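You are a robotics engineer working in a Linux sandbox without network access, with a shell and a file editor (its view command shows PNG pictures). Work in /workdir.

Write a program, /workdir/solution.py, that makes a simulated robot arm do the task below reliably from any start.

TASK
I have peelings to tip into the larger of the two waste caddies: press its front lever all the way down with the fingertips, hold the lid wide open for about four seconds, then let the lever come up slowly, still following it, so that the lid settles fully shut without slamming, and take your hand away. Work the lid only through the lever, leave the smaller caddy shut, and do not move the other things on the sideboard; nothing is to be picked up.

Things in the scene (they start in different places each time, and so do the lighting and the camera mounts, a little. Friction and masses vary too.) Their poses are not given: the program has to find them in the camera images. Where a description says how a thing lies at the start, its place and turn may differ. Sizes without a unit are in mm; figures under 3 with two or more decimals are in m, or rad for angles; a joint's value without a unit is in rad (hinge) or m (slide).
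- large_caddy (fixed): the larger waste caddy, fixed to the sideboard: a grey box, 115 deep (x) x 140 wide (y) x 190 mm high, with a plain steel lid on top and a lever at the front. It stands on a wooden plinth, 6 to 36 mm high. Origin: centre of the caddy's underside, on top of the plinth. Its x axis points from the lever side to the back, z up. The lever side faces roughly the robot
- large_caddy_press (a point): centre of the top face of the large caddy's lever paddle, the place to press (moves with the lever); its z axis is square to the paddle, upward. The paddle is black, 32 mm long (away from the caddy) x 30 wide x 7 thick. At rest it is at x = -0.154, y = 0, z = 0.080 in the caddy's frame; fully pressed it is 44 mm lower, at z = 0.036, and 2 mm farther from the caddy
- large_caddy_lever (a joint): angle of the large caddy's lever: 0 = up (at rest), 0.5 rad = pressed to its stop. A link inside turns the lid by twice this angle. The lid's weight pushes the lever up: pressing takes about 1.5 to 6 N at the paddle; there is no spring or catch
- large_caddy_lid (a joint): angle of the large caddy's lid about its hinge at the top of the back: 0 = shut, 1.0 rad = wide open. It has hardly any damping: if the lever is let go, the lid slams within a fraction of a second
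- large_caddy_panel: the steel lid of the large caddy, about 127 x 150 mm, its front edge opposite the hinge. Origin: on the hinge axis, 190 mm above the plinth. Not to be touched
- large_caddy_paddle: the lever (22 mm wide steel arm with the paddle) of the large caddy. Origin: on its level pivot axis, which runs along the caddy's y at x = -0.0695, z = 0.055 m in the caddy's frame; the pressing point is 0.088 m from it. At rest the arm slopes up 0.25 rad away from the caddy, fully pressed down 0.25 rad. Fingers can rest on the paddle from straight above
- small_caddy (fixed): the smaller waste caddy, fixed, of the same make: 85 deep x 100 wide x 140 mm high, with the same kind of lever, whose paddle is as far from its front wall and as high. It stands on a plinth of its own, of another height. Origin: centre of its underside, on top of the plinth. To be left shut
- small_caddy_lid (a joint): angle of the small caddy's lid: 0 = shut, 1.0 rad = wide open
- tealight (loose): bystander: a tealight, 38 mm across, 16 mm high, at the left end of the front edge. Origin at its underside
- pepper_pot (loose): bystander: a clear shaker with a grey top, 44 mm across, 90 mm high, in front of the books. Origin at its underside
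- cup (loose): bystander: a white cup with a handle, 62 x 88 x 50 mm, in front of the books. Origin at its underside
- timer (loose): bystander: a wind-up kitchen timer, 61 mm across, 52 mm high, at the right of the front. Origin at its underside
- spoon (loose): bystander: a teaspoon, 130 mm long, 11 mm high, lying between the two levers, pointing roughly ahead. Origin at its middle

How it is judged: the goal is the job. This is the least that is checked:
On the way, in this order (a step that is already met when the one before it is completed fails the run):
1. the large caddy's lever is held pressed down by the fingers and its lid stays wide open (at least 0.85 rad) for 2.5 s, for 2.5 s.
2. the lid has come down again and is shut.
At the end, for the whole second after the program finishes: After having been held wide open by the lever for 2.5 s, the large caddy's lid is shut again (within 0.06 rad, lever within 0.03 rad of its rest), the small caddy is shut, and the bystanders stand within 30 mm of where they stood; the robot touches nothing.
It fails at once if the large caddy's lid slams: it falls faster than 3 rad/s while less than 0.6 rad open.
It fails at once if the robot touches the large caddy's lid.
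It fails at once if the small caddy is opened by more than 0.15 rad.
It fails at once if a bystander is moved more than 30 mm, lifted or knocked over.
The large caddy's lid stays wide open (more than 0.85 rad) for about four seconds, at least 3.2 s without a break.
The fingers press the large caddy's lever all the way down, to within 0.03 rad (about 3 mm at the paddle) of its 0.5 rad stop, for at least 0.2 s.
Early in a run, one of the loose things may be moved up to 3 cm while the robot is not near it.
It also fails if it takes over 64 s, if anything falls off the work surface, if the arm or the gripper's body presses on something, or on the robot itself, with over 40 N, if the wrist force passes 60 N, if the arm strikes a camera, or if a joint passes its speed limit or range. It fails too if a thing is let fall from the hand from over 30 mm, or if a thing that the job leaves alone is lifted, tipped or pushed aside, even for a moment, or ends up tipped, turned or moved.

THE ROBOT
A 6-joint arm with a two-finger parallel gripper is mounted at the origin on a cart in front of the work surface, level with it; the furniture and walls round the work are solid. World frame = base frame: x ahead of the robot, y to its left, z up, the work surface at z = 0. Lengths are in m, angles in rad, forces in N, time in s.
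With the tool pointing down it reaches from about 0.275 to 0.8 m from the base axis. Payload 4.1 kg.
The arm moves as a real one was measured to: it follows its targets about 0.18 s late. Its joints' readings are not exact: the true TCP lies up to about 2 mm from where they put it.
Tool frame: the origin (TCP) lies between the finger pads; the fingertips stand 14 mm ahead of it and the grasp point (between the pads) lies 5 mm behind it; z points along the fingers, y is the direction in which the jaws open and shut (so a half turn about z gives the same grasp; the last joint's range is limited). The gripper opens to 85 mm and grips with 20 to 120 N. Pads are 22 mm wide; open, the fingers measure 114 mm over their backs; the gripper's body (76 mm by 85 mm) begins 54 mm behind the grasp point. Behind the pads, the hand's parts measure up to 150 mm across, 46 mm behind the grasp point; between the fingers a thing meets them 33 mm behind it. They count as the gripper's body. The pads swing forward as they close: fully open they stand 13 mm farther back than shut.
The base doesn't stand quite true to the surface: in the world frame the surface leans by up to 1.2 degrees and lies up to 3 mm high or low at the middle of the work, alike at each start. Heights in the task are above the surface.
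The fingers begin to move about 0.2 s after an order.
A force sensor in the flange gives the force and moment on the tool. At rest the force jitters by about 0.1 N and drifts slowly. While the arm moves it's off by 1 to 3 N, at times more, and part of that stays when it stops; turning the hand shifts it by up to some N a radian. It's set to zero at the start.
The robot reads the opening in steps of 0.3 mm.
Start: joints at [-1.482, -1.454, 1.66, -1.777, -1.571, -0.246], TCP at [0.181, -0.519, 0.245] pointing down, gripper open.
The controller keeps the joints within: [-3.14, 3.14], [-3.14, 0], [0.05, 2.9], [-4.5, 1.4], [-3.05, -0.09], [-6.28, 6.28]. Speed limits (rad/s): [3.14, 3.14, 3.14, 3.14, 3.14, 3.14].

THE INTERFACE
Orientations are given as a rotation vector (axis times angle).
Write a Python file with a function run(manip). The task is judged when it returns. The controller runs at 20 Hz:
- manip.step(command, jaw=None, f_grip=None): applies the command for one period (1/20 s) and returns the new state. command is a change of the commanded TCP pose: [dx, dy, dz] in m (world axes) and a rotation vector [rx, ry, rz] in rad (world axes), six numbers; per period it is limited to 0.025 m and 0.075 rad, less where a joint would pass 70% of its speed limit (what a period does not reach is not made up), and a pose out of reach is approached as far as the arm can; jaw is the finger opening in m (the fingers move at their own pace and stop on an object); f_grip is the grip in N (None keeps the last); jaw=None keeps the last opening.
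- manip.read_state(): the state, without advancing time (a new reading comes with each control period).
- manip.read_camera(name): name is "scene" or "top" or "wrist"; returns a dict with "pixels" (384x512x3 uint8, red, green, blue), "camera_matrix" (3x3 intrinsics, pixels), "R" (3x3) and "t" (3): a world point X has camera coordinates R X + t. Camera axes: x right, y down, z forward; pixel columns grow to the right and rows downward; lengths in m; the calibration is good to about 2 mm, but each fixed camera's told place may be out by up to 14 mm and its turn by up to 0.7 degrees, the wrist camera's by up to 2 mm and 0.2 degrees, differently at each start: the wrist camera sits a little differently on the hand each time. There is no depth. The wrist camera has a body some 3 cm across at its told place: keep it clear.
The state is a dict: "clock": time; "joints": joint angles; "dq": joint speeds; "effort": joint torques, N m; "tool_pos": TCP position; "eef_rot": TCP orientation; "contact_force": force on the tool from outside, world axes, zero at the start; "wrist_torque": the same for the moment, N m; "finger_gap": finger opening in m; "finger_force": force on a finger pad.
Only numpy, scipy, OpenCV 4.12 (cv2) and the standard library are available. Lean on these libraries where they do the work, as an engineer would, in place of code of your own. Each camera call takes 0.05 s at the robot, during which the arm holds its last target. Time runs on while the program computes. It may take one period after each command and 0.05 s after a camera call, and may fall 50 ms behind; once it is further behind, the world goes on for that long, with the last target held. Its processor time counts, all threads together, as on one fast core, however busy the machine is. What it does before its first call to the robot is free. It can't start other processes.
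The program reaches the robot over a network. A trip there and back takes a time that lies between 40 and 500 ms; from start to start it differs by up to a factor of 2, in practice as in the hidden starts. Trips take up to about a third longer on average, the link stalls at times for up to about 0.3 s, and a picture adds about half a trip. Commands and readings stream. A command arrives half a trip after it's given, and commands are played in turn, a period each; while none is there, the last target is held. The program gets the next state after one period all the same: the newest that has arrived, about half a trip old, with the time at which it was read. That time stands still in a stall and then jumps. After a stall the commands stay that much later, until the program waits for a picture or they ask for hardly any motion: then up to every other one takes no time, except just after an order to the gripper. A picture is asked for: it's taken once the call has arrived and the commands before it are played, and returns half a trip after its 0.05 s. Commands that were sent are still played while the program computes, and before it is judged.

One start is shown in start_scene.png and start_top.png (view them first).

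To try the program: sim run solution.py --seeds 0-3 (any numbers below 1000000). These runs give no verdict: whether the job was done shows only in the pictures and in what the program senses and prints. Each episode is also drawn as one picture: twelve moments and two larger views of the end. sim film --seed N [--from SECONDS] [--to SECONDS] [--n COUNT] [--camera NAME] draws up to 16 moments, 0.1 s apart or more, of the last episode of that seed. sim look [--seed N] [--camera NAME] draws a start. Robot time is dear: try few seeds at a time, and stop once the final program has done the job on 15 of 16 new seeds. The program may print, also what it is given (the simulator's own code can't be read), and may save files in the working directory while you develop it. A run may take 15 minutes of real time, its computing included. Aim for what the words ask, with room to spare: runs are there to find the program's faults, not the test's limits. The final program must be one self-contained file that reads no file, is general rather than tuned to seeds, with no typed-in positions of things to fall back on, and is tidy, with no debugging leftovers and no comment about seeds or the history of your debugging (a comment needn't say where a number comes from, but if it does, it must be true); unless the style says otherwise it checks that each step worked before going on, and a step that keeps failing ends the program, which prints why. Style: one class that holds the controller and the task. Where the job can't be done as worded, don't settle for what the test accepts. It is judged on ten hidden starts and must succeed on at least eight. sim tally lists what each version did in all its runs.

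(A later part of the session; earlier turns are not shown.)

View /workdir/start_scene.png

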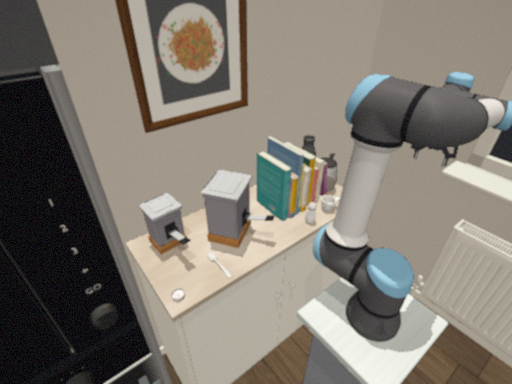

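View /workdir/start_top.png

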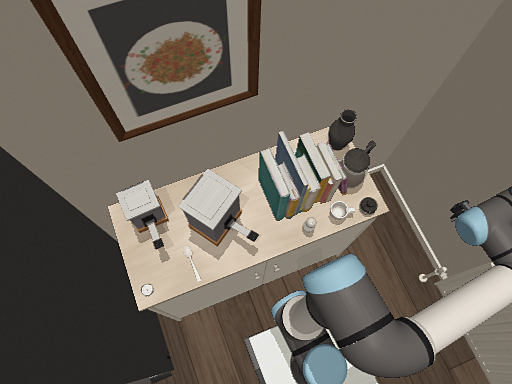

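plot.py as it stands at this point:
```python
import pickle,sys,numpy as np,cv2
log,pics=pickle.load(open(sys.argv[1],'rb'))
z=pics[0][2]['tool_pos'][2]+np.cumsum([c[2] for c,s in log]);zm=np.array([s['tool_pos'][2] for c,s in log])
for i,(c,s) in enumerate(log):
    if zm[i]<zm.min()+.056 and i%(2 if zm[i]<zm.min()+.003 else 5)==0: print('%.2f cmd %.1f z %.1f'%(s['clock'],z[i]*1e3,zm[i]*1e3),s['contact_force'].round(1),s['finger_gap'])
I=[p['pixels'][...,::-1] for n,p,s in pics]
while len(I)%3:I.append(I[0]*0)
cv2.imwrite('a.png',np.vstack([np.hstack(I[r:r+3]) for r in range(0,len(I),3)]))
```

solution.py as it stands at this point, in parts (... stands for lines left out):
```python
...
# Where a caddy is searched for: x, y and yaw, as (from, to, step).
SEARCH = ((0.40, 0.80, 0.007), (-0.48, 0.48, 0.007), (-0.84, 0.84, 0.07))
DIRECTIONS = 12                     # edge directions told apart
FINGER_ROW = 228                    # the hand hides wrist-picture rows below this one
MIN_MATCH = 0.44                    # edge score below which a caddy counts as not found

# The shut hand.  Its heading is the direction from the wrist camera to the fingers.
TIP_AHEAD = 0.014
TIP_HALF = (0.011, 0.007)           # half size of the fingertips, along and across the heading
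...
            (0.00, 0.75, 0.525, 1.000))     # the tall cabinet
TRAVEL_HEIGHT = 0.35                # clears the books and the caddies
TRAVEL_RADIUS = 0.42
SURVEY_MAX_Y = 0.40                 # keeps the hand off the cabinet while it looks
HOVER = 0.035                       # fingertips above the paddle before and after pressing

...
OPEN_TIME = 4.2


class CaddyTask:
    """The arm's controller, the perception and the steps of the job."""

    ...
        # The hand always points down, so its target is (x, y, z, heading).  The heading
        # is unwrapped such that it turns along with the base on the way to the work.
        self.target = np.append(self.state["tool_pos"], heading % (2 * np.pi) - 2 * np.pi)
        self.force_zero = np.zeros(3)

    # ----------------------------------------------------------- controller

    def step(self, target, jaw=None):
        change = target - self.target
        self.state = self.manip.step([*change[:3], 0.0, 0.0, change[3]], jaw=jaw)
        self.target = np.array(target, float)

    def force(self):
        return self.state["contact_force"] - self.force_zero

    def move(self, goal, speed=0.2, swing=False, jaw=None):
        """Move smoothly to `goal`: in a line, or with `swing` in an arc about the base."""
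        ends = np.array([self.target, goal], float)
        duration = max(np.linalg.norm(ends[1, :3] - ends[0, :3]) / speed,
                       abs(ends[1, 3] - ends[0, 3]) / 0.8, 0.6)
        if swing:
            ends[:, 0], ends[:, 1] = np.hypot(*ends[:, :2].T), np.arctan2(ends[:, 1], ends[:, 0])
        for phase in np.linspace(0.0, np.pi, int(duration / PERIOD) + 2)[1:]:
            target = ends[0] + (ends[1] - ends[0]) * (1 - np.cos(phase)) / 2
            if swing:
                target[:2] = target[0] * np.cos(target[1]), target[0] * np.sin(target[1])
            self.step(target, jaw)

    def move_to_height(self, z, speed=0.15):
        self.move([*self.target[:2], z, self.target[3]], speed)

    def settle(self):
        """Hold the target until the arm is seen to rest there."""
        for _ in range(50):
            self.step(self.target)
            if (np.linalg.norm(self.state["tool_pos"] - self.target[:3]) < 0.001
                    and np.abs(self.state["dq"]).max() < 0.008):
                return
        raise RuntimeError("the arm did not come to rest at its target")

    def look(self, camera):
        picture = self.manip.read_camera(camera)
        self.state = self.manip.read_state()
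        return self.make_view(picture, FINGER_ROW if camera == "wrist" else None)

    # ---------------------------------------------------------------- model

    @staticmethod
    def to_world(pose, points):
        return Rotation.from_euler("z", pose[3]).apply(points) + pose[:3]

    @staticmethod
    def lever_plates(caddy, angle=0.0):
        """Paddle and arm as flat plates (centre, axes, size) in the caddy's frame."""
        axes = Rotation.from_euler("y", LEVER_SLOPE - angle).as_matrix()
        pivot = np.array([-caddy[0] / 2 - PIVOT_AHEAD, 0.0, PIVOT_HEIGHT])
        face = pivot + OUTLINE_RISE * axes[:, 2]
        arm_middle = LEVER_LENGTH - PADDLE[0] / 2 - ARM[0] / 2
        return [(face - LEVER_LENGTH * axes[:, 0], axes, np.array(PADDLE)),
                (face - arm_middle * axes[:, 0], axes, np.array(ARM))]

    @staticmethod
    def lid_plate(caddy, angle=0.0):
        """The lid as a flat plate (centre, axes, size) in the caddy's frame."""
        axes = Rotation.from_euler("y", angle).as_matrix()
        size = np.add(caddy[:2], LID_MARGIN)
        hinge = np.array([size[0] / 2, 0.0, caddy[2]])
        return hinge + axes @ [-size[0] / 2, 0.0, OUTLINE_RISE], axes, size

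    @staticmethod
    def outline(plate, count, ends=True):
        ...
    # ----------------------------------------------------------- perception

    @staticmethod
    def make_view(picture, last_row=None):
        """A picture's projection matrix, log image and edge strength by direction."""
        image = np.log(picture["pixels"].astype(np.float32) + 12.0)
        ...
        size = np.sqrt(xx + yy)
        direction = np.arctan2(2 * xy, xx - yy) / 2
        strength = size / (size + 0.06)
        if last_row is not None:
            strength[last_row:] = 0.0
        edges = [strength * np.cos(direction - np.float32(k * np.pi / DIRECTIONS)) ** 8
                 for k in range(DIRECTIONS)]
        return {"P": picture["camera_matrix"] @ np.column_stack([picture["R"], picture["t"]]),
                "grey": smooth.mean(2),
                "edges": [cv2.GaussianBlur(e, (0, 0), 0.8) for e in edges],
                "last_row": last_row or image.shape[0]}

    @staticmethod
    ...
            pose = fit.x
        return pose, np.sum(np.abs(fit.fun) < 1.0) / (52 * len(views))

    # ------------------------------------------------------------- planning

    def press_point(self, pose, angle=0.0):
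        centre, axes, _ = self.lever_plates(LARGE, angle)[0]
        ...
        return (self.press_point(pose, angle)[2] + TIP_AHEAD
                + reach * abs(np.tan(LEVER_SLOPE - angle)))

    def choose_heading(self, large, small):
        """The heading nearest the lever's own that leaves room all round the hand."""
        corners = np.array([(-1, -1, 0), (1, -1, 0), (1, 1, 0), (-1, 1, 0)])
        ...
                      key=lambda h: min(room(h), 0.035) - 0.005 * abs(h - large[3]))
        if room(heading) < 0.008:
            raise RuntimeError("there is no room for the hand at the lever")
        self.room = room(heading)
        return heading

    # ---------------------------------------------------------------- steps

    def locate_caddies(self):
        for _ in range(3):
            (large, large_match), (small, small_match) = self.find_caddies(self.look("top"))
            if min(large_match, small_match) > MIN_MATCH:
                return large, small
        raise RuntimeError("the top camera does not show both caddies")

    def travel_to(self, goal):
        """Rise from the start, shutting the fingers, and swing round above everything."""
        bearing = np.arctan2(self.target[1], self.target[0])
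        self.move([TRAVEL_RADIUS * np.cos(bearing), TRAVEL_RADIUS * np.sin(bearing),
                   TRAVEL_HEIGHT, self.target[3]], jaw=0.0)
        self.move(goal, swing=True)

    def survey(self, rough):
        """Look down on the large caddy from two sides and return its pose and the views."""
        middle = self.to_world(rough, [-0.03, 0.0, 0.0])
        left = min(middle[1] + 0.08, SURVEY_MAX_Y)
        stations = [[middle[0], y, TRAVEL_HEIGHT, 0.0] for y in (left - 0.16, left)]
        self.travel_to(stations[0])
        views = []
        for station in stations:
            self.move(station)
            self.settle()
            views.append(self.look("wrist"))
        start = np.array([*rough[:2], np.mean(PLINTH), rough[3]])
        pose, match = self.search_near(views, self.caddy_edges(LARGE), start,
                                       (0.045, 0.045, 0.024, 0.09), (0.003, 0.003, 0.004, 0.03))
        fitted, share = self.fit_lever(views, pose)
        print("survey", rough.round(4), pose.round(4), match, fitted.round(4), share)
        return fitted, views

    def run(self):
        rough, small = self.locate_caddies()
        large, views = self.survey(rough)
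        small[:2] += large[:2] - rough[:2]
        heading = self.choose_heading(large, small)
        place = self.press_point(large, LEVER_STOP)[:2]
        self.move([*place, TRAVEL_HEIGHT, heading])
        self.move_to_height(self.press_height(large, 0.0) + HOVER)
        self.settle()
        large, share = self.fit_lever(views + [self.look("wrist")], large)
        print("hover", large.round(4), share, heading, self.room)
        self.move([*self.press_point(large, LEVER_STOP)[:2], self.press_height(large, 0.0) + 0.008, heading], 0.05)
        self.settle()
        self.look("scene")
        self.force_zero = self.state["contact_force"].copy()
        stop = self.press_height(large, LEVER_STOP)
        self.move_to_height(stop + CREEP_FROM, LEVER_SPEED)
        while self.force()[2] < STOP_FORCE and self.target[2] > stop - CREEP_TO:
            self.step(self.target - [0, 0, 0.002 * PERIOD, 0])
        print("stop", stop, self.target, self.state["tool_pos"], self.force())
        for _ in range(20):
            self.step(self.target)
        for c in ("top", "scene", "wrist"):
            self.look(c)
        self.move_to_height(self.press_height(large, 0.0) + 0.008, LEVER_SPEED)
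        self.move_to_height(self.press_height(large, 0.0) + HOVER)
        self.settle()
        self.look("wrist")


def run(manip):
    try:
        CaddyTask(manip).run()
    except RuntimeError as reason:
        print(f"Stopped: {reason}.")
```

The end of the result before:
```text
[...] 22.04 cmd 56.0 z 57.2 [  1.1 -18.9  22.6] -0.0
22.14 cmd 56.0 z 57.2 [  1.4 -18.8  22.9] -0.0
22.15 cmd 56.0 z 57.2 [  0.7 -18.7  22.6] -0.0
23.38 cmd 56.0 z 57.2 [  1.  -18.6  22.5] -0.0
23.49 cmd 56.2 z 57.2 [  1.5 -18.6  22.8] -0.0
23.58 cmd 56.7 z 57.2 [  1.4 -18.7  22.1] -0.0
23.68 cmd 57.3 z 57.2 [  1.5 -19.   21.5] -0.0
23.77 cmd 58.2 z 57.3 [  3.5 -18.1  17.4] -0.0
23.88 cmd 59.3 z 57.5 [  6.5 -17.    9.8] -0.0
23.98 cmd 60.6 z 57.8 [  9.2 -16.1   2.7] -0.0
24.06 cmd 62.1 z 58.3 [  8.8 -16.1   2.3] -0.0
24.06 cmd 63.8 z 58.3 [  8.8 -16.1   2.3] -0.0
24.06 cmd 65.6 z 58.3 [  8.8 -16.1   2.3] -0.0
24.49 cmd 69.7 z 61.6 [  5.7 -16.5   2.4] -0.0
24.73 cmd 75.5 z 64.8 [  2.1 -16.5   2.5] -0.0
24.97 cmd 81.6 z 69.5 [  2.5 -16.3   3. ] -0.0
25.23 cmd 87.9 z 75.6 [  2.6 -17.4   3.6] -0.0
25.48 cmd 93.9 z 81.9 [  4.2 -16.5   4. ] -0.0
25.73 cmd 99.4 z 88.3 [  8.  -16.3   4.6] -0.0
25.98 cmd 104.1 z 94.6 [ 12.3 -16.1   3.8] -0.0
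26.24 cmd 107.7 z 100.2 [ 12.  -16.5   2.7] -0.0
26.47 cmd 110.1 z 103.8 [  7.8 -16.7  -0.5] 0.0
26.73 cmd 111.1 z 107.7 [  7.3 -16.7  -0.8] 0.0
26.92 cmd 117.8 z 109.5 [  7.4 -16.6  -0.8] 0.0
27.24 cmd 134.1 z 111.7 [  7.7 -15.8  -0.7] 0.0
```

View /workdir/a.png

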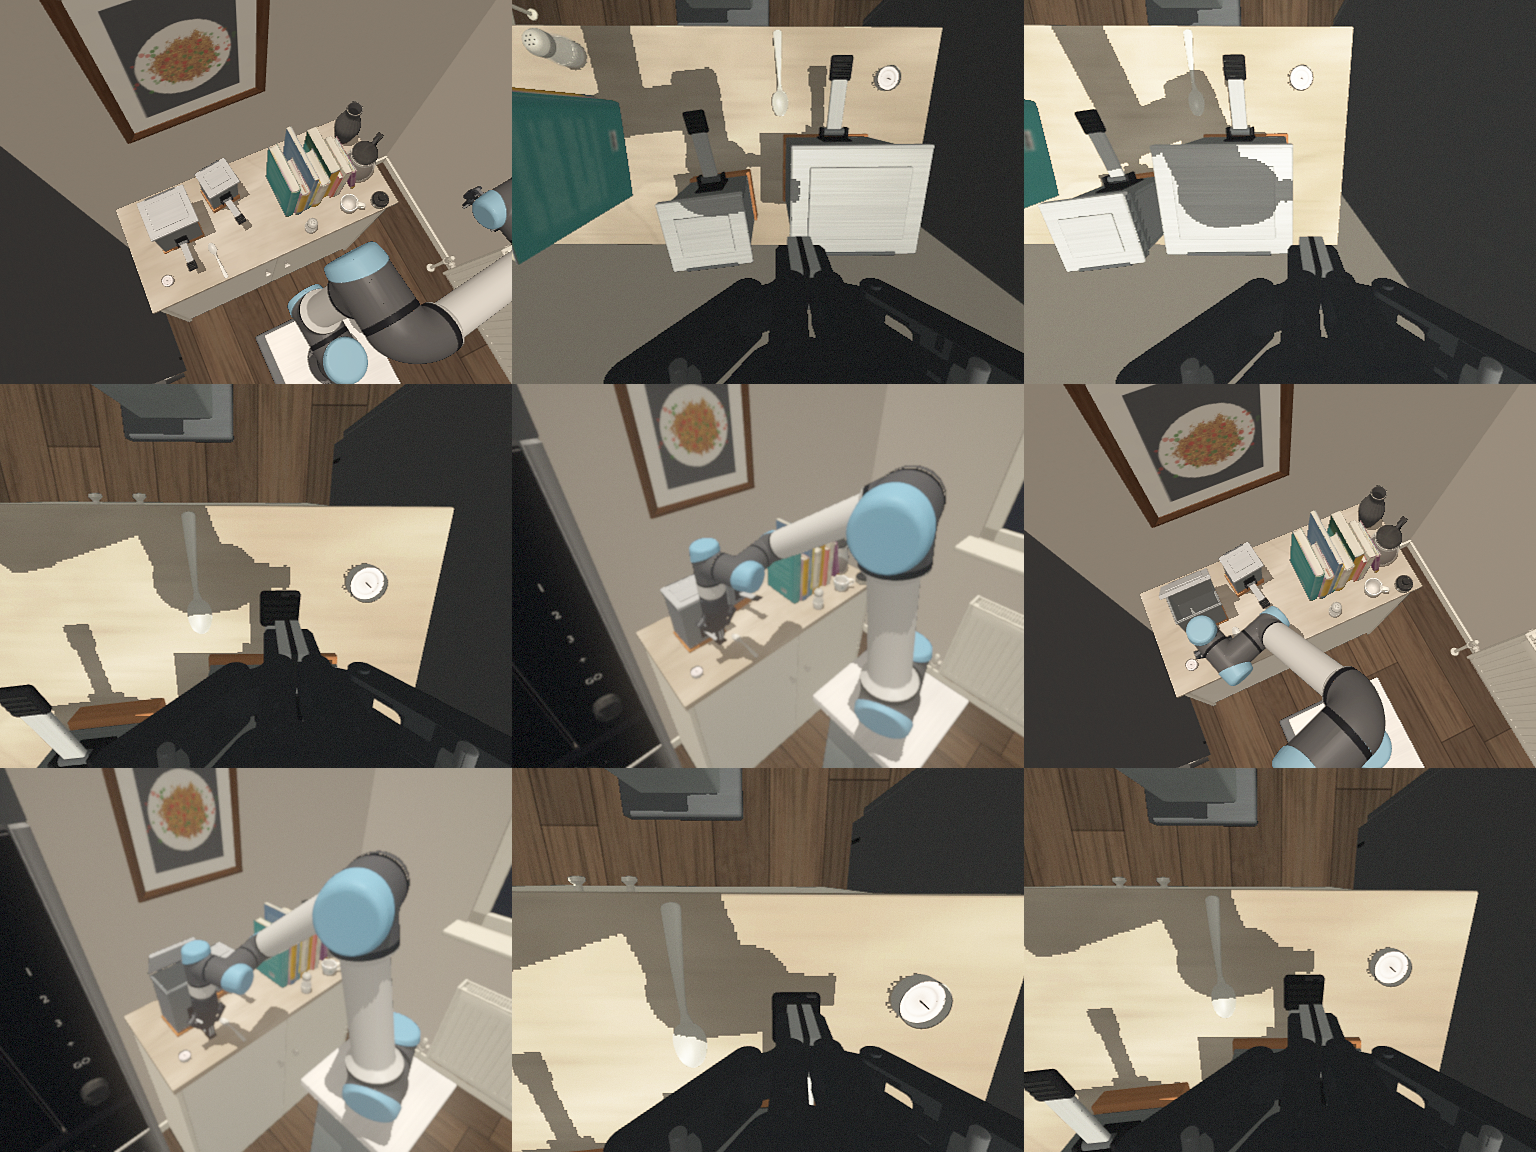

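```bash
cd /workdir; python3 - <<'E'
s=open('solution.py').read()
a=s.index("    # ---------------------------------------------------------------- steps")
s=s[:a]+'''    # ---------------------------------------------------------------- steps

    def locate_caddies(self):
        """Rough poses of the large and the small caddy, and the top view that gave them."""
        for _ in range(3):
            view = self.look("top")
            (large, large_match), (small, small_match) = self.find_caddies(view)
            if min(large_match, small_match) > MIN_TOP_MATCH:
                return large, small, view
        raise RuntimeError("the top camera does not show both caddies")

    def leave_start(self):
        """Rise to the travel height while the fingers shut."""
        self.move(self.travel_pose(np.arctan2(self.target[1], self.target[0])), jaw=0.0)

    def survey(self, rough):
        """Look down on the large caddy from two sides; return its pose and the views."""
        x, y, _ = self.to_world(rough, [-0.04, 0.0, 0.0])
        start = np.array([*rough[:2], np.mean(PLINTH), rough[3]])
        for shift in (0.0, 0.03):
            left = min(y + SURVEY_BASE / 2, SURVEY_MAX_Y) - shift
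            views = []
            for side in (left - SURVEY_BASE, left):
                self.move([x - shift, side, TRAVEL_HEIGHT, 0.0], swing=True)
                self.settle()
                views.append(self.look("wrist"))
            pose, match = self.search_near(views, self.caddy_edges(LARGE), start,
                                           (0.045, 0.045, 0.028, 0.09), (0.003, 0.003, 0.004, 0.03))
            pose, share = self.fit_lever(views, pose)
            print(f"Large caddy at {pose.round(3)}: match {match:.2f}, lever {share:.2f}.")
            if match > MIN_WRIST_MATCH and share > MIN_LEVER_SHARE:
                return pose, views
        raise RuntimeError("the wrist camera does not confirm the large caddy")

    def approach(self, large, views, heading):
        """Hover over the paddle; return the pose refined from there and the close view."""
        self.move([*self.press_point(large, LEVER_STOP)[:2], TRAVEL_HEIGHT, heading])
        self.tare()
        if self.state["finger_gap"] > 0.003:
            raise RuntimeError("the fingers did not shut")
        if not self.move_to_height(self.press_height(large, 0.0) + HOVER, 0.1, guard=True):
            raise RuntimeError("the hand met something on its way down to the lever")
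        self.settle()
        for _ in range(2):
            close = self.look("wrist")
            refined, share = self.fit_lever(views + [close], large)
            moved = np.linalg.norm(self.press_point(refined) - self.press_point(large))
            if share > MIN_LEVER_SHARE and moved < 0.006:
                return refined, close
        raise RuntimeError("the paddle is not where it was seen from above")

    def press(self, large):
        """Press the lever down to its stop; return the TCP height there, or None."""
        expected = self.press_height(large, LEVER_STOP)
        if not self.move_to_height(expected + CREEP_FROM, LEVER_SPEED, guard=True):
            return None
        deadline = self.state["clock"] + 8.0
        while self.force()[2] < STOP_FORCE:
            height = self.state["tool_pos"][2]
            if height < expected - CREEP_TO or self.state["clock"] > deadline:
                return None
            # Leading the measured height by little bounds the force, whatever the link's lag.
            lower = max(self.target[2] - CREEP_SPEED * PERIOD, height - CREEP_LEAD)
            self.step_to_height(min(lower, self.target[2]))
        stop = self.state["tool_pos"][2]
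        print(f"Stop felt {1000 * (stop - expected):+.1f} mm from where it was expected.")
        return stop if stop < expected + CREEP_TO else None

    def hold_open(self, large, stop):
        """Rest on the stop until the lid has been open long enough; return a top view of it."""
        self.step_to_height(stop - HOLD_PRELOAD)
        wide = self.wide_open_height(large, stop)
        release = (self.times_below(wide)[0] + OPEN_TIME
                   - REACTION_TIME - (wide - self.target[2]) / RELEASE_SPEED)
        view = self.look("top")
        while self.state["clock"] < release:
            self.step(self.target)
        return view

    def release(self, large):
        """Follow the lever up at an even, slow pace, then rise clear of it."""
        rest = self.press_height(large, 0.0)
        while self.target[2] < rest + CLEARANCE:
            self.step_to_height(self.target[2] + RELEASE_SPEED * PERIOD)
        self.move_to_height(rest + HOVER, 0.05)
        self.settle()

    def work_lever(self, large, rough, shut_view):
        """Press, hold and release once.  Return what went wrong, or None."""
        self.move([*self.press_point(large, LEVER_STOP)[:2],
                   self.press_height(large, 0.0) + CLEARANCE, self.target[3]], 0.05)
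        self.tare()
        self.heights.clear()
        stop = self.press(large)
        open_view = None if stop is None else self.hold_open(large, stop)
        self.release(large)
        if stop is None:
            return "the lever's stop was not felt where it should be"
        angle = self.lid_angle(open_view, shut_view, rough)
        duration = np.ptp(self.times_below(self.wide_open_height(large, stop)))
        print(f"Lid seen {angle:.2f} rad open; held wide open for {duration:.1f} s.")
        if angle < WIDE_OPEN:
            return "the lid was not seen wide open"
        return None if duration > MIN_OPEN_TIME else "the lid was not open for long enough"

    def check_shut(self, large, before):
        """The link ties the lid to the lever, so a lever back at rest means a shut lid."""
        for _ in range(3):
            angle = self.lever_angle(self.look("wrist"), large) - self.lever_angle(before, large)
            if abs(angle) < LEVER_AT_REST:
                print(f"Lever back at rest ({angle:+.3f} rad): the lid is shut.")
                return
        raise RuntimeError(f"the lever stayed {angle:.2f} rad from its rest")

    def withdraw(self):
        """Rise straight up, then draw back towards the robot."""
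        self.move_to_height(TRAVEL_HEIGHT)
        self.move(self.travel_pose(0.0), swing=True)
        self.settle()

    def run(self):
        rough, small, shut_view = self.locate_caddies()
        self.leave_start()
        large, views = self.survey(rough)
        small[:2] += large[:2] - rough[:2]      # the top camera's error is common to both
        heading = self.choose_heading(large, small)
        try:
            large, close = self.approach(large, views, heading)
            for _ in range(2):
                fault = self.work_lever(large, rough, shut_view)
                self.check_shut(large, close)
                if fault is None:
                    return
                print(f"Attempt failed: {fault}.")
            raise RuntimeError(fault)
        finally:
            self.withdraw()


def run(manip):
    try:
        CaddyTask(manip).run()
        print("Done.")
    except RuntimeError as reason:
        print(f"Stopped: {reason}.")
'''
a=s.index("    def step(self");b=s.index("    # ---------------------------------------------------------------- model")
s=s[:a]+'''    def step(self, target, jaw=None):
        change = target - self.target
        self.state = self.manip.step([*change[:3], 0.0, 0.0, change[3]], jaw=jaw)
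        self.target = np.array(target, float)
        self.heights.append((self.state["clock"], self.state["tool_pos"][2]))

    def step_to_height(self, z):
        self.step(np.array([*self.target[:2], z, self.target[3]]))

    def move(self, goal, speed=0.2, swing=False, guard=False, jaw=None):
        """Move smoothly to `goal`: in a line, or with `swing` in an arc about the base.

        With `guard`, a large force ends the move, which then returns False.
        """
        ends = np.array([self.target, goal], float)
        duration = max(np.linalg.norm(ends[1, :3] - ends[0, :3]) / speed,
                       abs(ends[1, 3] - ends[0, 3]) / 0.8, 0.6)
        if swing:
            ends[:, 0], ends[:, 1] = np.hypot(*ends[:, :2].T), np.arctan2(ends[:, 1], ends[:, 0])
        for phase in np.linspace(0.0, np.pi, int(duration / PERIOD) + 2)[1:]:
            target = ends[0] + (ends[1] - ends[0]) * (1 - np.cos(phase)) / 2
            if swing:
                target[:2] = target[0] * np.cos(target[1]), target[0] * np.sin(target[1])
            self.step(target, jaw)
            if guard and np.linalg.norm(self.force()) > GUARD_FORCE:
                return False
        return True

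    def move_to_height(self, z, speed=0.15, guard=False):
        return self.move([*self.target[:2], z, self.target[3]], speed, guard=guard)

    def settle(self):
        """Hold the target until the arm is seen to rest there."""
        for _ in range(60):
            self.step(self.target)
            if (np.linalg.norm(self.state["tool_pos"] - self.target[:3]) < 0.001
                    and np.abs(self.state["dq"]).max() < 0.008):
                return
        raise RuntimeError("the arm did not come to rest at its target")

    def tare(self):
        """Come to rest and take the force read there as zero."""
        self.settle()
        self.force_zero = np.array(self.state["contact_force"])

    def force(self):
        return self.state["contact_force"] - self.force_zero

    def times_below(self, z):
        return [clock for clock, height in self.heights if height < z]

    def look(self, camera):
        view = self.make_view(self.manip.read_camera(camera))
        self.state = self.manip.read_state()
        if camera == "wrist":       # the hand hides the rows from the fingertips down
            tip = self.to_world(self.target, [[-TIP_HALF[0], 0.0, -TIP_AHEAD]])
            view["last_row"] = int(self.project(view, tip)[0, 1]) - 6
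            for edges in view["edges"]:
                edges[view["last_row"]:] = 0.0
        return view

'''+s[b:]
s=s.replace('''        self.force_zero = np.zeros(3)
''','''        self.force_zero = np.zeros(3)
        self.heights = []           # (time, measured TCP height)
''')
s=s.replace("make_view(picture, last_row=None)","make_view(picture)").replace('''        if last_row is not None:
            strength[last_row:] = 0.0
''','').replace("last_row or image.shape[0]","image.shape[0]")
s=s.replace("        self.room = room(heading)\n","")
s=s.replace('''    # ------------------------------------------------------------- planning
''','''    def plate_scores(self, view, pose, plates):
        return np.array([self.edge_scores(view, self.outline(plate, 12), pose[None, :3], pose[3])[0]
                         for plate in plates])

    def lever_angle(self, view, pose):
        """The lever angle that best explains a close view of the paddle."""
        angles = np.arange(-0.1, LEVER_STOP, 0.005)
        paddles = [self.lever_plates(LARGE, angle)[0] for angle in angles]
        return angles[self.plate_scores(view, pose, paddles).argmax()]

    def lid_angle(self, view, shut_view, pose):
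        """The lid angle that best explains the edges that are new since `shut_view`."""
        angles = np.arange(0.0, 1.11, 0.02)
        lids = [self.lid_plate(LARGE, angle) for angle in angles]
        gain = self.plate_scores(view, pose, lids) - self.plate_scores(shut_view, pose, lids)
        return angles[gain.argmax()] if gain.max() > 0.05 else 0.0

    # ------------------------------------------------------------- planning

    def travel_pose(self, bearing):
        return [TRAVEL_RADIUS * np.cos(bearing), TRAVEL_RADIUS * np.sin(bearing),
                TRAVEL_HEIGHT, self.target[3]]
''')
s=s.replace('''    def choose_heading(''','''    def wide_open_height(self, pose, stop):
        """TCP height below which the lid is wide open, given the height at the stop."""
        return stop + self.press_height(pose, WIDE_OPEN / 2) - self.press_height(pose, LEVER_STOP)

    def choose_heading(''')
a=s.index("FINGER_ROW = ");b=s.index("# The shut hand")
s=s[:a]+'''MIN_TOP_MATCH = 0.44                # edge scores below which a caddy counts as not found
MIN_WRIST_MATCH = 0.30
MIN_LEVER_SHARE = 0.40              # share of the lever's outline that a fit must confirm

'''+s[b:]
a=s.index("SURVEY_MAX_Y = ");b=s.index("class CaddyTask")
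s=s[:a]+'''SURVEY_BASE = 0.16                  # between the two wrist views from above
SURVEY_MAX_Y = 0.36                 # keeps the hand off the cabinet while it looks
HOVER = 0.045                       # fingertips above the paddle for the close view
CLEARANCE = 0.008                   # fingertips above the paddle, surely free of it

# Working the lever.  The lid turns about 25 rad for each metre that the fingers move.
LEVER_SPEED = 0.018
RELEASE_SPEED = 0.014
CREEP_SPEED = 0.003
CREEP_FROM = 0.003                  # above the expected stop
CREEP_TO = 0.007                    # farthest that the stop may lie from the expected one
CREEP_LEAD = 0.0014
HOLD_PRELOAD = 0.0006
STOP_FORCE = 10.0                   # well above the lid's 6 N at the paddle
GUARD_FORCE = 20.0
WIDE_OPEN = 0.85
LEVER_AT_REST = 0.03
OPEN_TIME, MIN_OPEN_TIME = 4.3, 3.2
REACTION_TIME = 0.45                # from a reading to the arm's response, link included


'''+s[b:]
open('solution.py','w').write(s)
E
cat solution.py wrap.txt > dev.py; sim run dev.py --seeds 2; sim run dev.py --seeds 35;  sim run dev.py --seeds 73; sim run dev.py --seeds 28
```

```text
seed 2: ran (33.29 s, 1.25 s of it while the program computed)
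  peaks (forces smoothed over 0.04 s; joint_speed as a share of its limit): {'wrist_N': 15.3, 'joint_speed': 0.47}
  printed:
    Large caddy at [ 0.553  0.352  0.029 -0.476]: match 0.46, lever 0.60.
    Stop felt -3.6 mm from where it was expected.
    Lid seen 1.00 rad open; held wide open for 4.2 s.
    Lever back at rest (+0.005 rad): the lid is shut.
    Done.
    /workdir/data/r661.pkl
seed 2 drawn, picture: /workdir/pics/film_4_2.png
1 run
seed 35: ran (30.03 s, 1.32 s of it while the program computed)
  peaks (forces smoothed over 0.04 s; joint_speed as a share of its limit): {'wrist_N': 17.34, 'joint_speed': 0.29}
  printed:
    Large caddy at [0.58  0.028 0.031 0.256]: match 0.48, lever 0.83.
    Stop felt -1.3 mm from where it was expected.
    Lid seen 1.00 rad open; held wide open for 4.1 s.
    Lever back at rest (+0.000 rad): the lid is shut.
    Done.
    /workdir/data/r046.pkl
seed 35 drawn, picture: /workdir/pics/film_5_35.png
1 run
seed 73: ran (32.21 s, 1.27 s of it while the program computed)
  peaks (forces smoothed over 0.04 s; joint_speed as a share of its limit): {'wrist_N': 19.84, 'joint_speed': 0.5}
  printed:
    Large caddy at [0.584 0.093 0.012 0.597]: match 0.49, lever 0.77.
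    Stop felt -3.7 mm from where it was expected.
    Lid seen 1.00 rad open; held wide open for 4.2 s.
    Lever back at rest (+0.000 rad): the lid is shut.
    Done.
    /workdir/data/r527.pkl
seed 73 drawn, picture: /workdir/pics/film_6_73.png
1 run
seed 28: ran (32.63 s, 1.27 s of it while the program computed)
  peaks (forces smoothed over 0.04 s; joint_speed as a share of its limit): {'wrist_N': 12.99, 'joint_speed': 0.26}
  printed:
    Large caddy at [ 0.638  0.345  0.03  -0.277]: match 0.48, lever 0.69.
    Stop felt -2.1 mm from where it was expected.
    Lid seen 0.94 rad open; held wide open for 4.3 s.
    Lever back at rest (-0.005 rad): the lid is shut.
    Done.
    /workdir/data/r197.pkl
seed 28 drawn, picture: /workdir/pics/film_7_28.png
1 run
```

View /workdir/pics/film_4_2.png

View /workdir/pics/film_6_73.png

```bash
cd /workdir; python3 plot.py data/r661.pkl; cat > t2.py <<'E'
import pickle,numpy as np,cv2,solution as S
T=S.CaddyTask.__new__(S.CaddyTask);rows=[]
for f in '661 046 527 197'.split():
    log,p=pickle.load(open(f'data/r{f}.pkl','rb'))
    rows.append(np.hstack([p[i][1]['pixels'][...,::-1] for i in (1,2,3,4)]))
    v0=T.make_view(p[0][1]);v1=T.make_view(p[4][1]);L,_=T.find_caddies(v0)
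    A=np.arange(0,1.21,.02);l=[T.lid_plate(S.LARGE,a) for a in A]
    g=T.plate_scores(v1,L[0],l)-T.plate_scores(v0,L[0],l);print(f,(g*100).round().astype(int).tolist())
    r=np.array([s['eef_rot'] for c,s in log]);print(sum(c[5] for c,s in log), np.array([s['joints'] for c,s in log]).min(0),np.array([s['joints'] for c,s in log]).max(0))
cv2.imwrite('a.png',np.vstack(rows))
E
python3 t2.py
```

View /workdir/a.png

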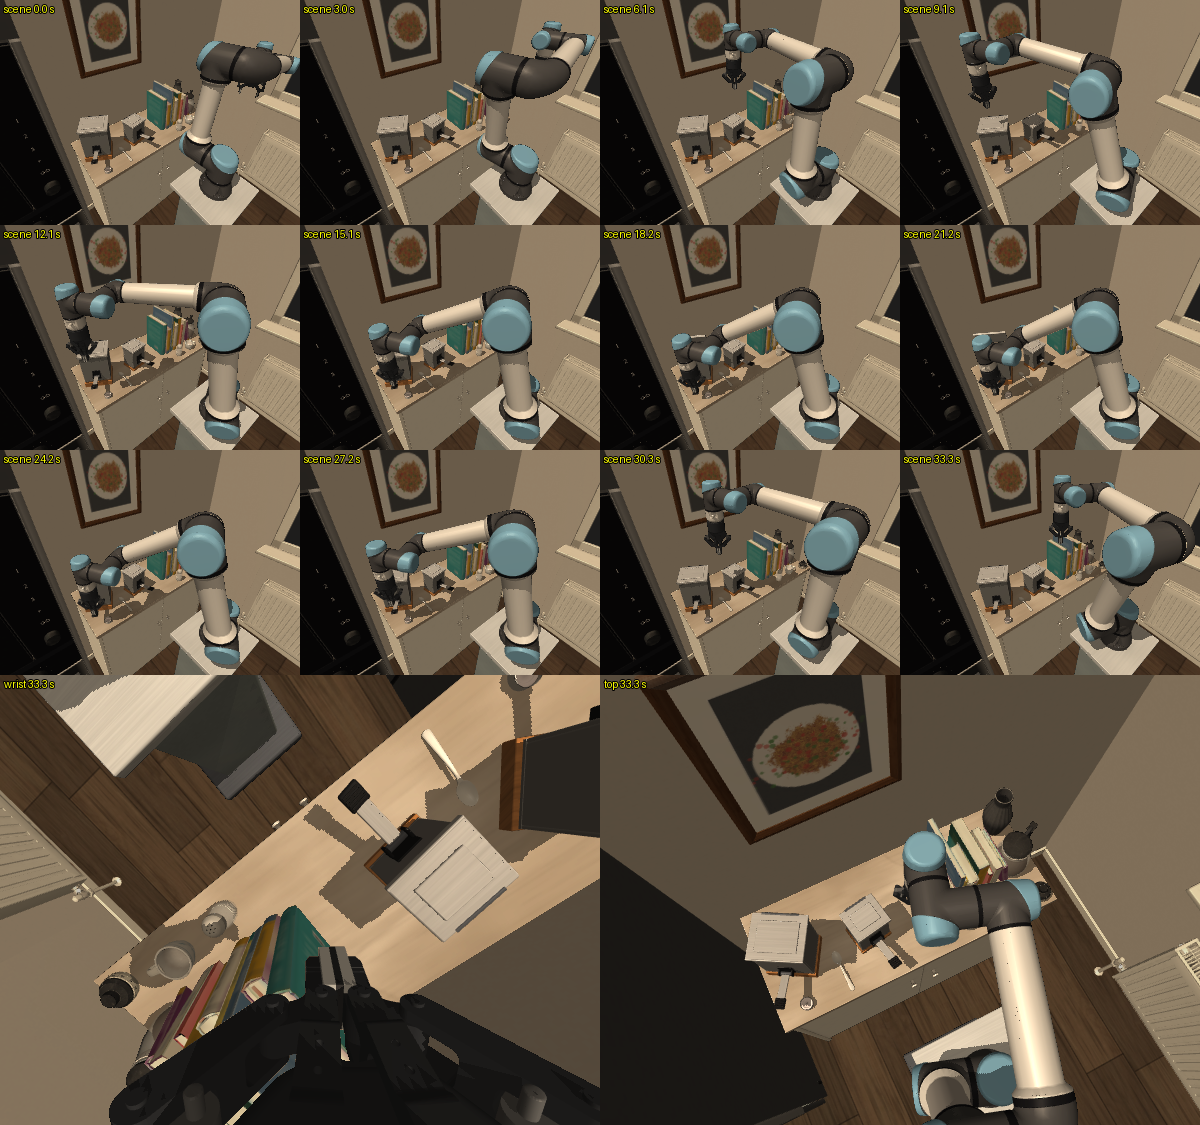

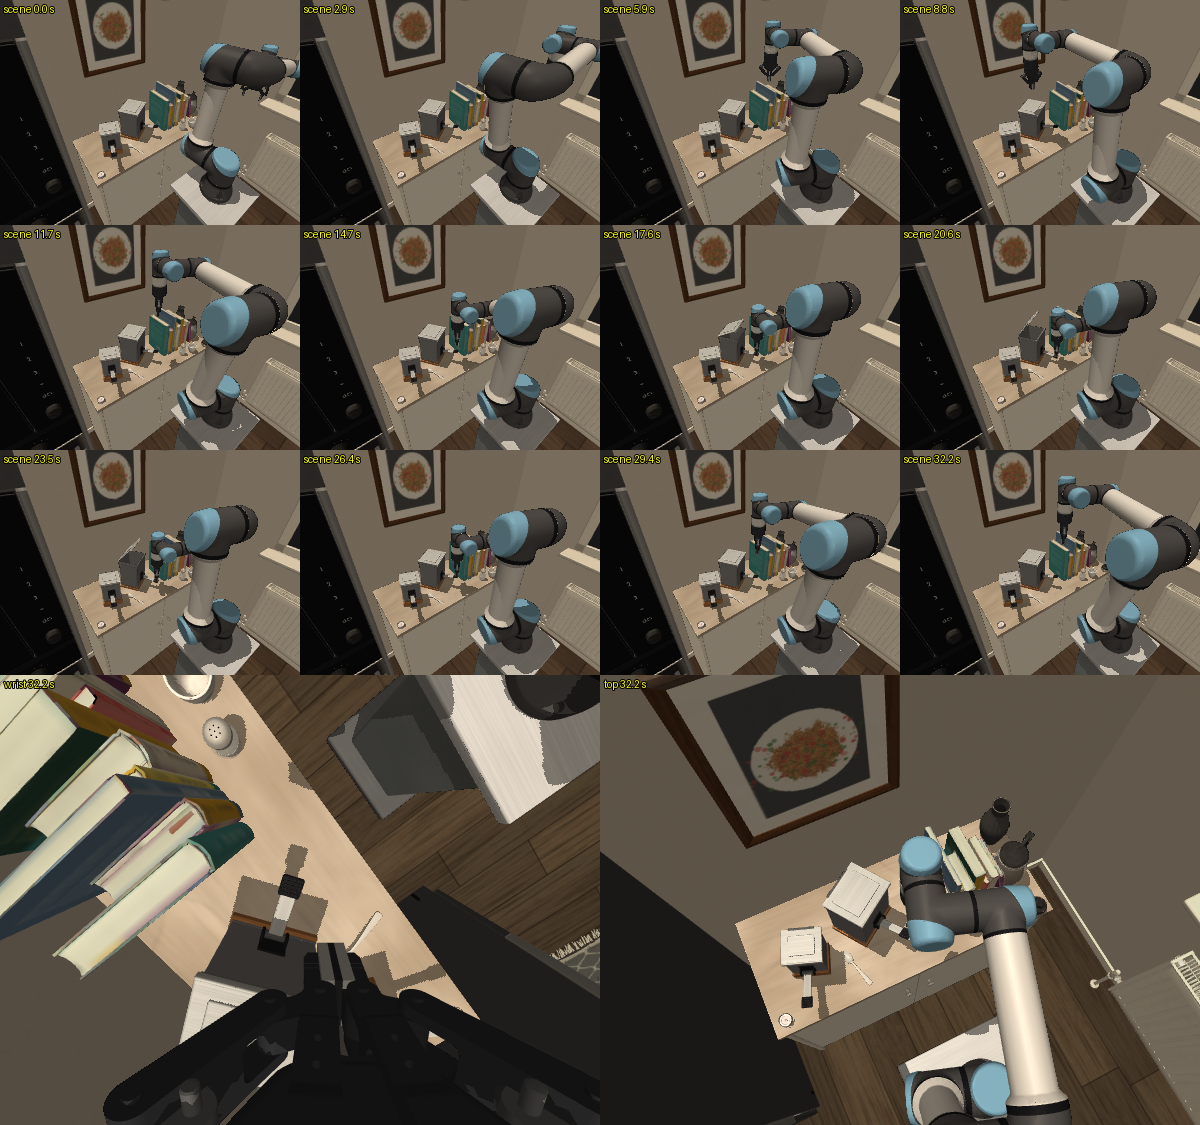

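```text
14.87 cmd 136.0 z 136.3 [-5.   0.7  0.1] 0.0
15.11 cmd 135.4 z 136.0 [-5.3  1.1 -0. ] 0.0
15.37 cmd 132.8 z 135.5 [-5.   1.2  0.5] 0.0
15.62 cmd 128.4 z 133.2 [-5.2  1.1  0.9] 0.0
15.87 cmd 122.6 z 129.2 [-5.4  1.7  0.8] 0.0
16.12 cmd 116.0 z 123.9 [-7.5  1.4  4.7] 0.0
16.37 cmd 108.9 z 117.4 [-6.8  1.7  4.1] 0.0
16.62 cmd 102.1 z 110.4 [-7.9  2.6  3.3] -0.0
16.79 cmd 96.1 z 105.6 [-7.2  1.7  3.1] -0.0
17.11 cmd 91.5 z 99.0 [-7.4  2.7  3.1] -0.0
17.36 cmd 88.5 z 94.6 [-6.7  2.8  3.5] 0.0
17.61 cmd 87.5 z 90.6 [-4.6  1.5  3. ] 0.0
17.87 cmd 87.3 z 88.3 [-3.5  1.4  2.9] 0.0
18.12 cmd 86.6 z 87.7 [-3.3  1.   3. ] 0.0
18.37 cmd 85.8 z 87.0 [-3.5  1.1  3.6] 0.0
18.62 cmd 85.1 z 86.3 [-4.1  0.9  2.9] 0.0
18.87 cmd 84.4 z 85.6 [-3.4  1.1  3.1] 0.0
18.97 cmd 83.9 z 85.2 [-3.6  1.4  2.8] 0.0
19.36 cmd 83.3 z 84.3 [-3.9  1.   2.4] 0.0
19.56 cmd 82.7 z 83.8 [-3.9  1.   2.3] 0.0
19.67 cmd 82.4 z 83.5 [-4.1  0.6  2.7] 0.0
19.77 cmd 82.1 z 83.2 [-3.7  0.9  2.8] 0.0
19.86 cmd 81.8 z 82.9 [-4.2  0.4  2.2] 0.0
19.97 cmd 81.5 z 82.6 [-4.1  0.9  2. ] 0.0
20.07 cmd 81.2 z 82.3 [-3.9  0.7  2.5] 0.0
20.17 cmd 80.9 z 82.0 [-4.3  0.1  2.2] 0.0
20.25 cmd 80.6 z 81.7 [-3.9  0.6  2.3] 0.0
20.36 cmd 80.3 z 81.4 [-4.5  0.5  2.2] 0.0
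20.47 cmd 80.0 z 81.2 [-4.7  0.2  4.2] -0.0
20.55 cmd 79.7 z 81.1 [-5.4 -0.8  6.5] -0.0
20.67 cmd 79.6 z 80.9 [-6.5 -1.6  9.9] -0.0
20.77 cmd 80.3 z 80.8 [-7.4 -2.1 12.6] -0.0
21.26 cmd 80.3 z 81.0 [-6.2 -1.1  8.7] -0.0
21.37 cmd 80.3 z 81.0 [-6.5 -1.1  8.3] -0.0
21.47 cmd 80.3 z 81.0 [-6.3 -0.9  8.4] -0.0
21.57 cmd 80.3 z 81.0 [-6.4 -0.9  8.2] -0.0
21.67 cmd 80.3 z 81.0 [-6.6 -0.8  9. ] -0.0
21.77 cmd 80.3 z 81.0 [-6.2 -0.9  8.5] -0.0
21.87 cmd 80.3 z 81.0 [-6.1 -0.9  8.4] -0.0
21.97 cmd 80.3 z 81.0 [-6.5 -1.   8.6] -0.0
22.07 cmd 81.0 z 81.0 [-6.  -1.2  8.1] -0.0
22.18 cmd 82.4 z 81.0 [-5.8 -1.   8.7] -0.0
22.27 cmd 83.8 z 81.1 [-5.4 -0.7  6.2] -0.0
22.38 cmd 85.2 z 81.6 [-4.2  0.1  1.7] 0.0
22.48 cmd 86.6 z 82.8 [-5.6  0.5  1.5] 0.0
22.77 cmd 90.8 z 86.8 [-7.2  1.1  1.7] -0.0
23.02 cmd 94.3 z 90.3 [-7.7  2.   2.1] -0.0
23.27 cmd 97.8 z 93.8 [-8.   1.8  2. ] -0.0
23.51 cmd 101.3 z 97.1 [-8.4  1.4  2.7] -0.0
23.77 cmd 104.8 z 100.7 [-8.5  1.5  3. ] -0.0
24.02 cmd 108.3 z 104.2 [-6.9  1.   2.4] -0.0
24.24 cmd 111.8 z 107.4 [-5.6  0.4  2.6] -0.0
24.52 cmd 115.3 z 111.4 [-4.1 -1.6  1.9] -0.0
24.77 cmd 118.8 z 114.9 [-3.  -1.1  2.1] -0.0
25.02 cmd 122.3 z 118.5 [-2.5 -1.   1.3] -0.0
25.27 cmd 125.8 z 121.8 [-2.5 -1.1  1.4] -0.0
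25.52 cmd 129.3 z 124.3 [-2.5 -1.   2.2] -0.0
25.77 cmd 132.8 z 127.4 [-5.3  0.4 -0.3] 0.0
26.02 cmd 136.3 z 130.9 [-4.6  0.8 -0.2] 0.0
26.27 cmd 145.5 z 134.4 [-5.5  0.4 -0.6] 0.0
26.37 cmd 163.8 z 135.6 [-5.5  0.4 -1.2] 0.0
661 [-22, -21, -21, -19, -18, -16, -14, -12, -10, -7, -4, -2, 0, 0, -1, -3, -6, -8, -9, -10, -11, -11, -12, -12, -12, -10, -9, -8, -9, -9, -9, -9, -8, -8, -8, -6, -6, -7, -7, -7, -6, -4, 0, 3, 8, 13, 17, 19, 24, 26, 28, 26, 21, 16, 9, 7, 6, 2, -5, -7, -8]
3.701493207902244 [-1.558188 -1.790448  1.12344  -2.168076 -1.571424 -3.02004 ] [ 0.567648 -1.205076  1.800444 -1.456392 -1.570176 -0.246096]
046 [-17, -17, -17, -16, -16, -15, -14, -13, -12, -11, -10, -9, -9, -9, -8, -8, -8, -7, -5, -5, -5, -6, -6, -5, -4, -3, -2, -2, -1, -1, -1, -1, 0, 2, 2, 4, 5, 4, 2, 2, 1, 2, 3, 6, 11, 16, 19, 21, 21, 22, 25, 24, 19, 11, 11, 10, 3, -8, -13, -13, -10]
3.7334408916341184 [-1.558512 -1.789932  1.398804 -2.248608 -1.571196 -3.504564] [-0.070308 -1.4535    2.241804 -1.49022  -1.570344 -0.246084]
527 [-17, -17, -18, -18, -18, -17, -17, -15, -13, -11, -9, -8, -7, -9, -12, -15, -18, -19, -19, -18, -18, -19, -18, -17, -14, -12, -10, -9, -9, -8, -8, -8, -8, -8, -7, -7, -6, -5, -2, 0, 2, 6, 8, 13, 18, 28, 32, 34, 34, 35, 39, 37, 31, 25, 20, 14, 10, 3, 0, -7, -8]
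5.274920118423321 [-1.5588   -1.790256  1.34616  -2.307804 -1.57134  -4.363428] [ 0.016536 -1.41408   2.200176 -1.490112 -1.57026  -0.246096]
197 [-31, -31, -30, -29, -28, -25, -22, -17, -13, -10, -9, -11, -13, -16, -18, -18, -17, -17, -17, -17, -16, -14, -11, -7, -6, -5, -4, -3, -1, 0, 0, -2, -5, -6, -4, -4, -4, -2, -1, -1, 0, 2, 5, 9, 24, 31, 37, 39, 37, 33, 34, 30, 23, 10, 1, -6, -5, -2, -1, -3, -3]
4.100329141468896 [-1.558332 -1.790292  0.886488 -2.13852  -1.571808 -3.188448] [ 0.455304 -1.073484  1.711644 -1.38378  -1.569804 -0.246096]
```

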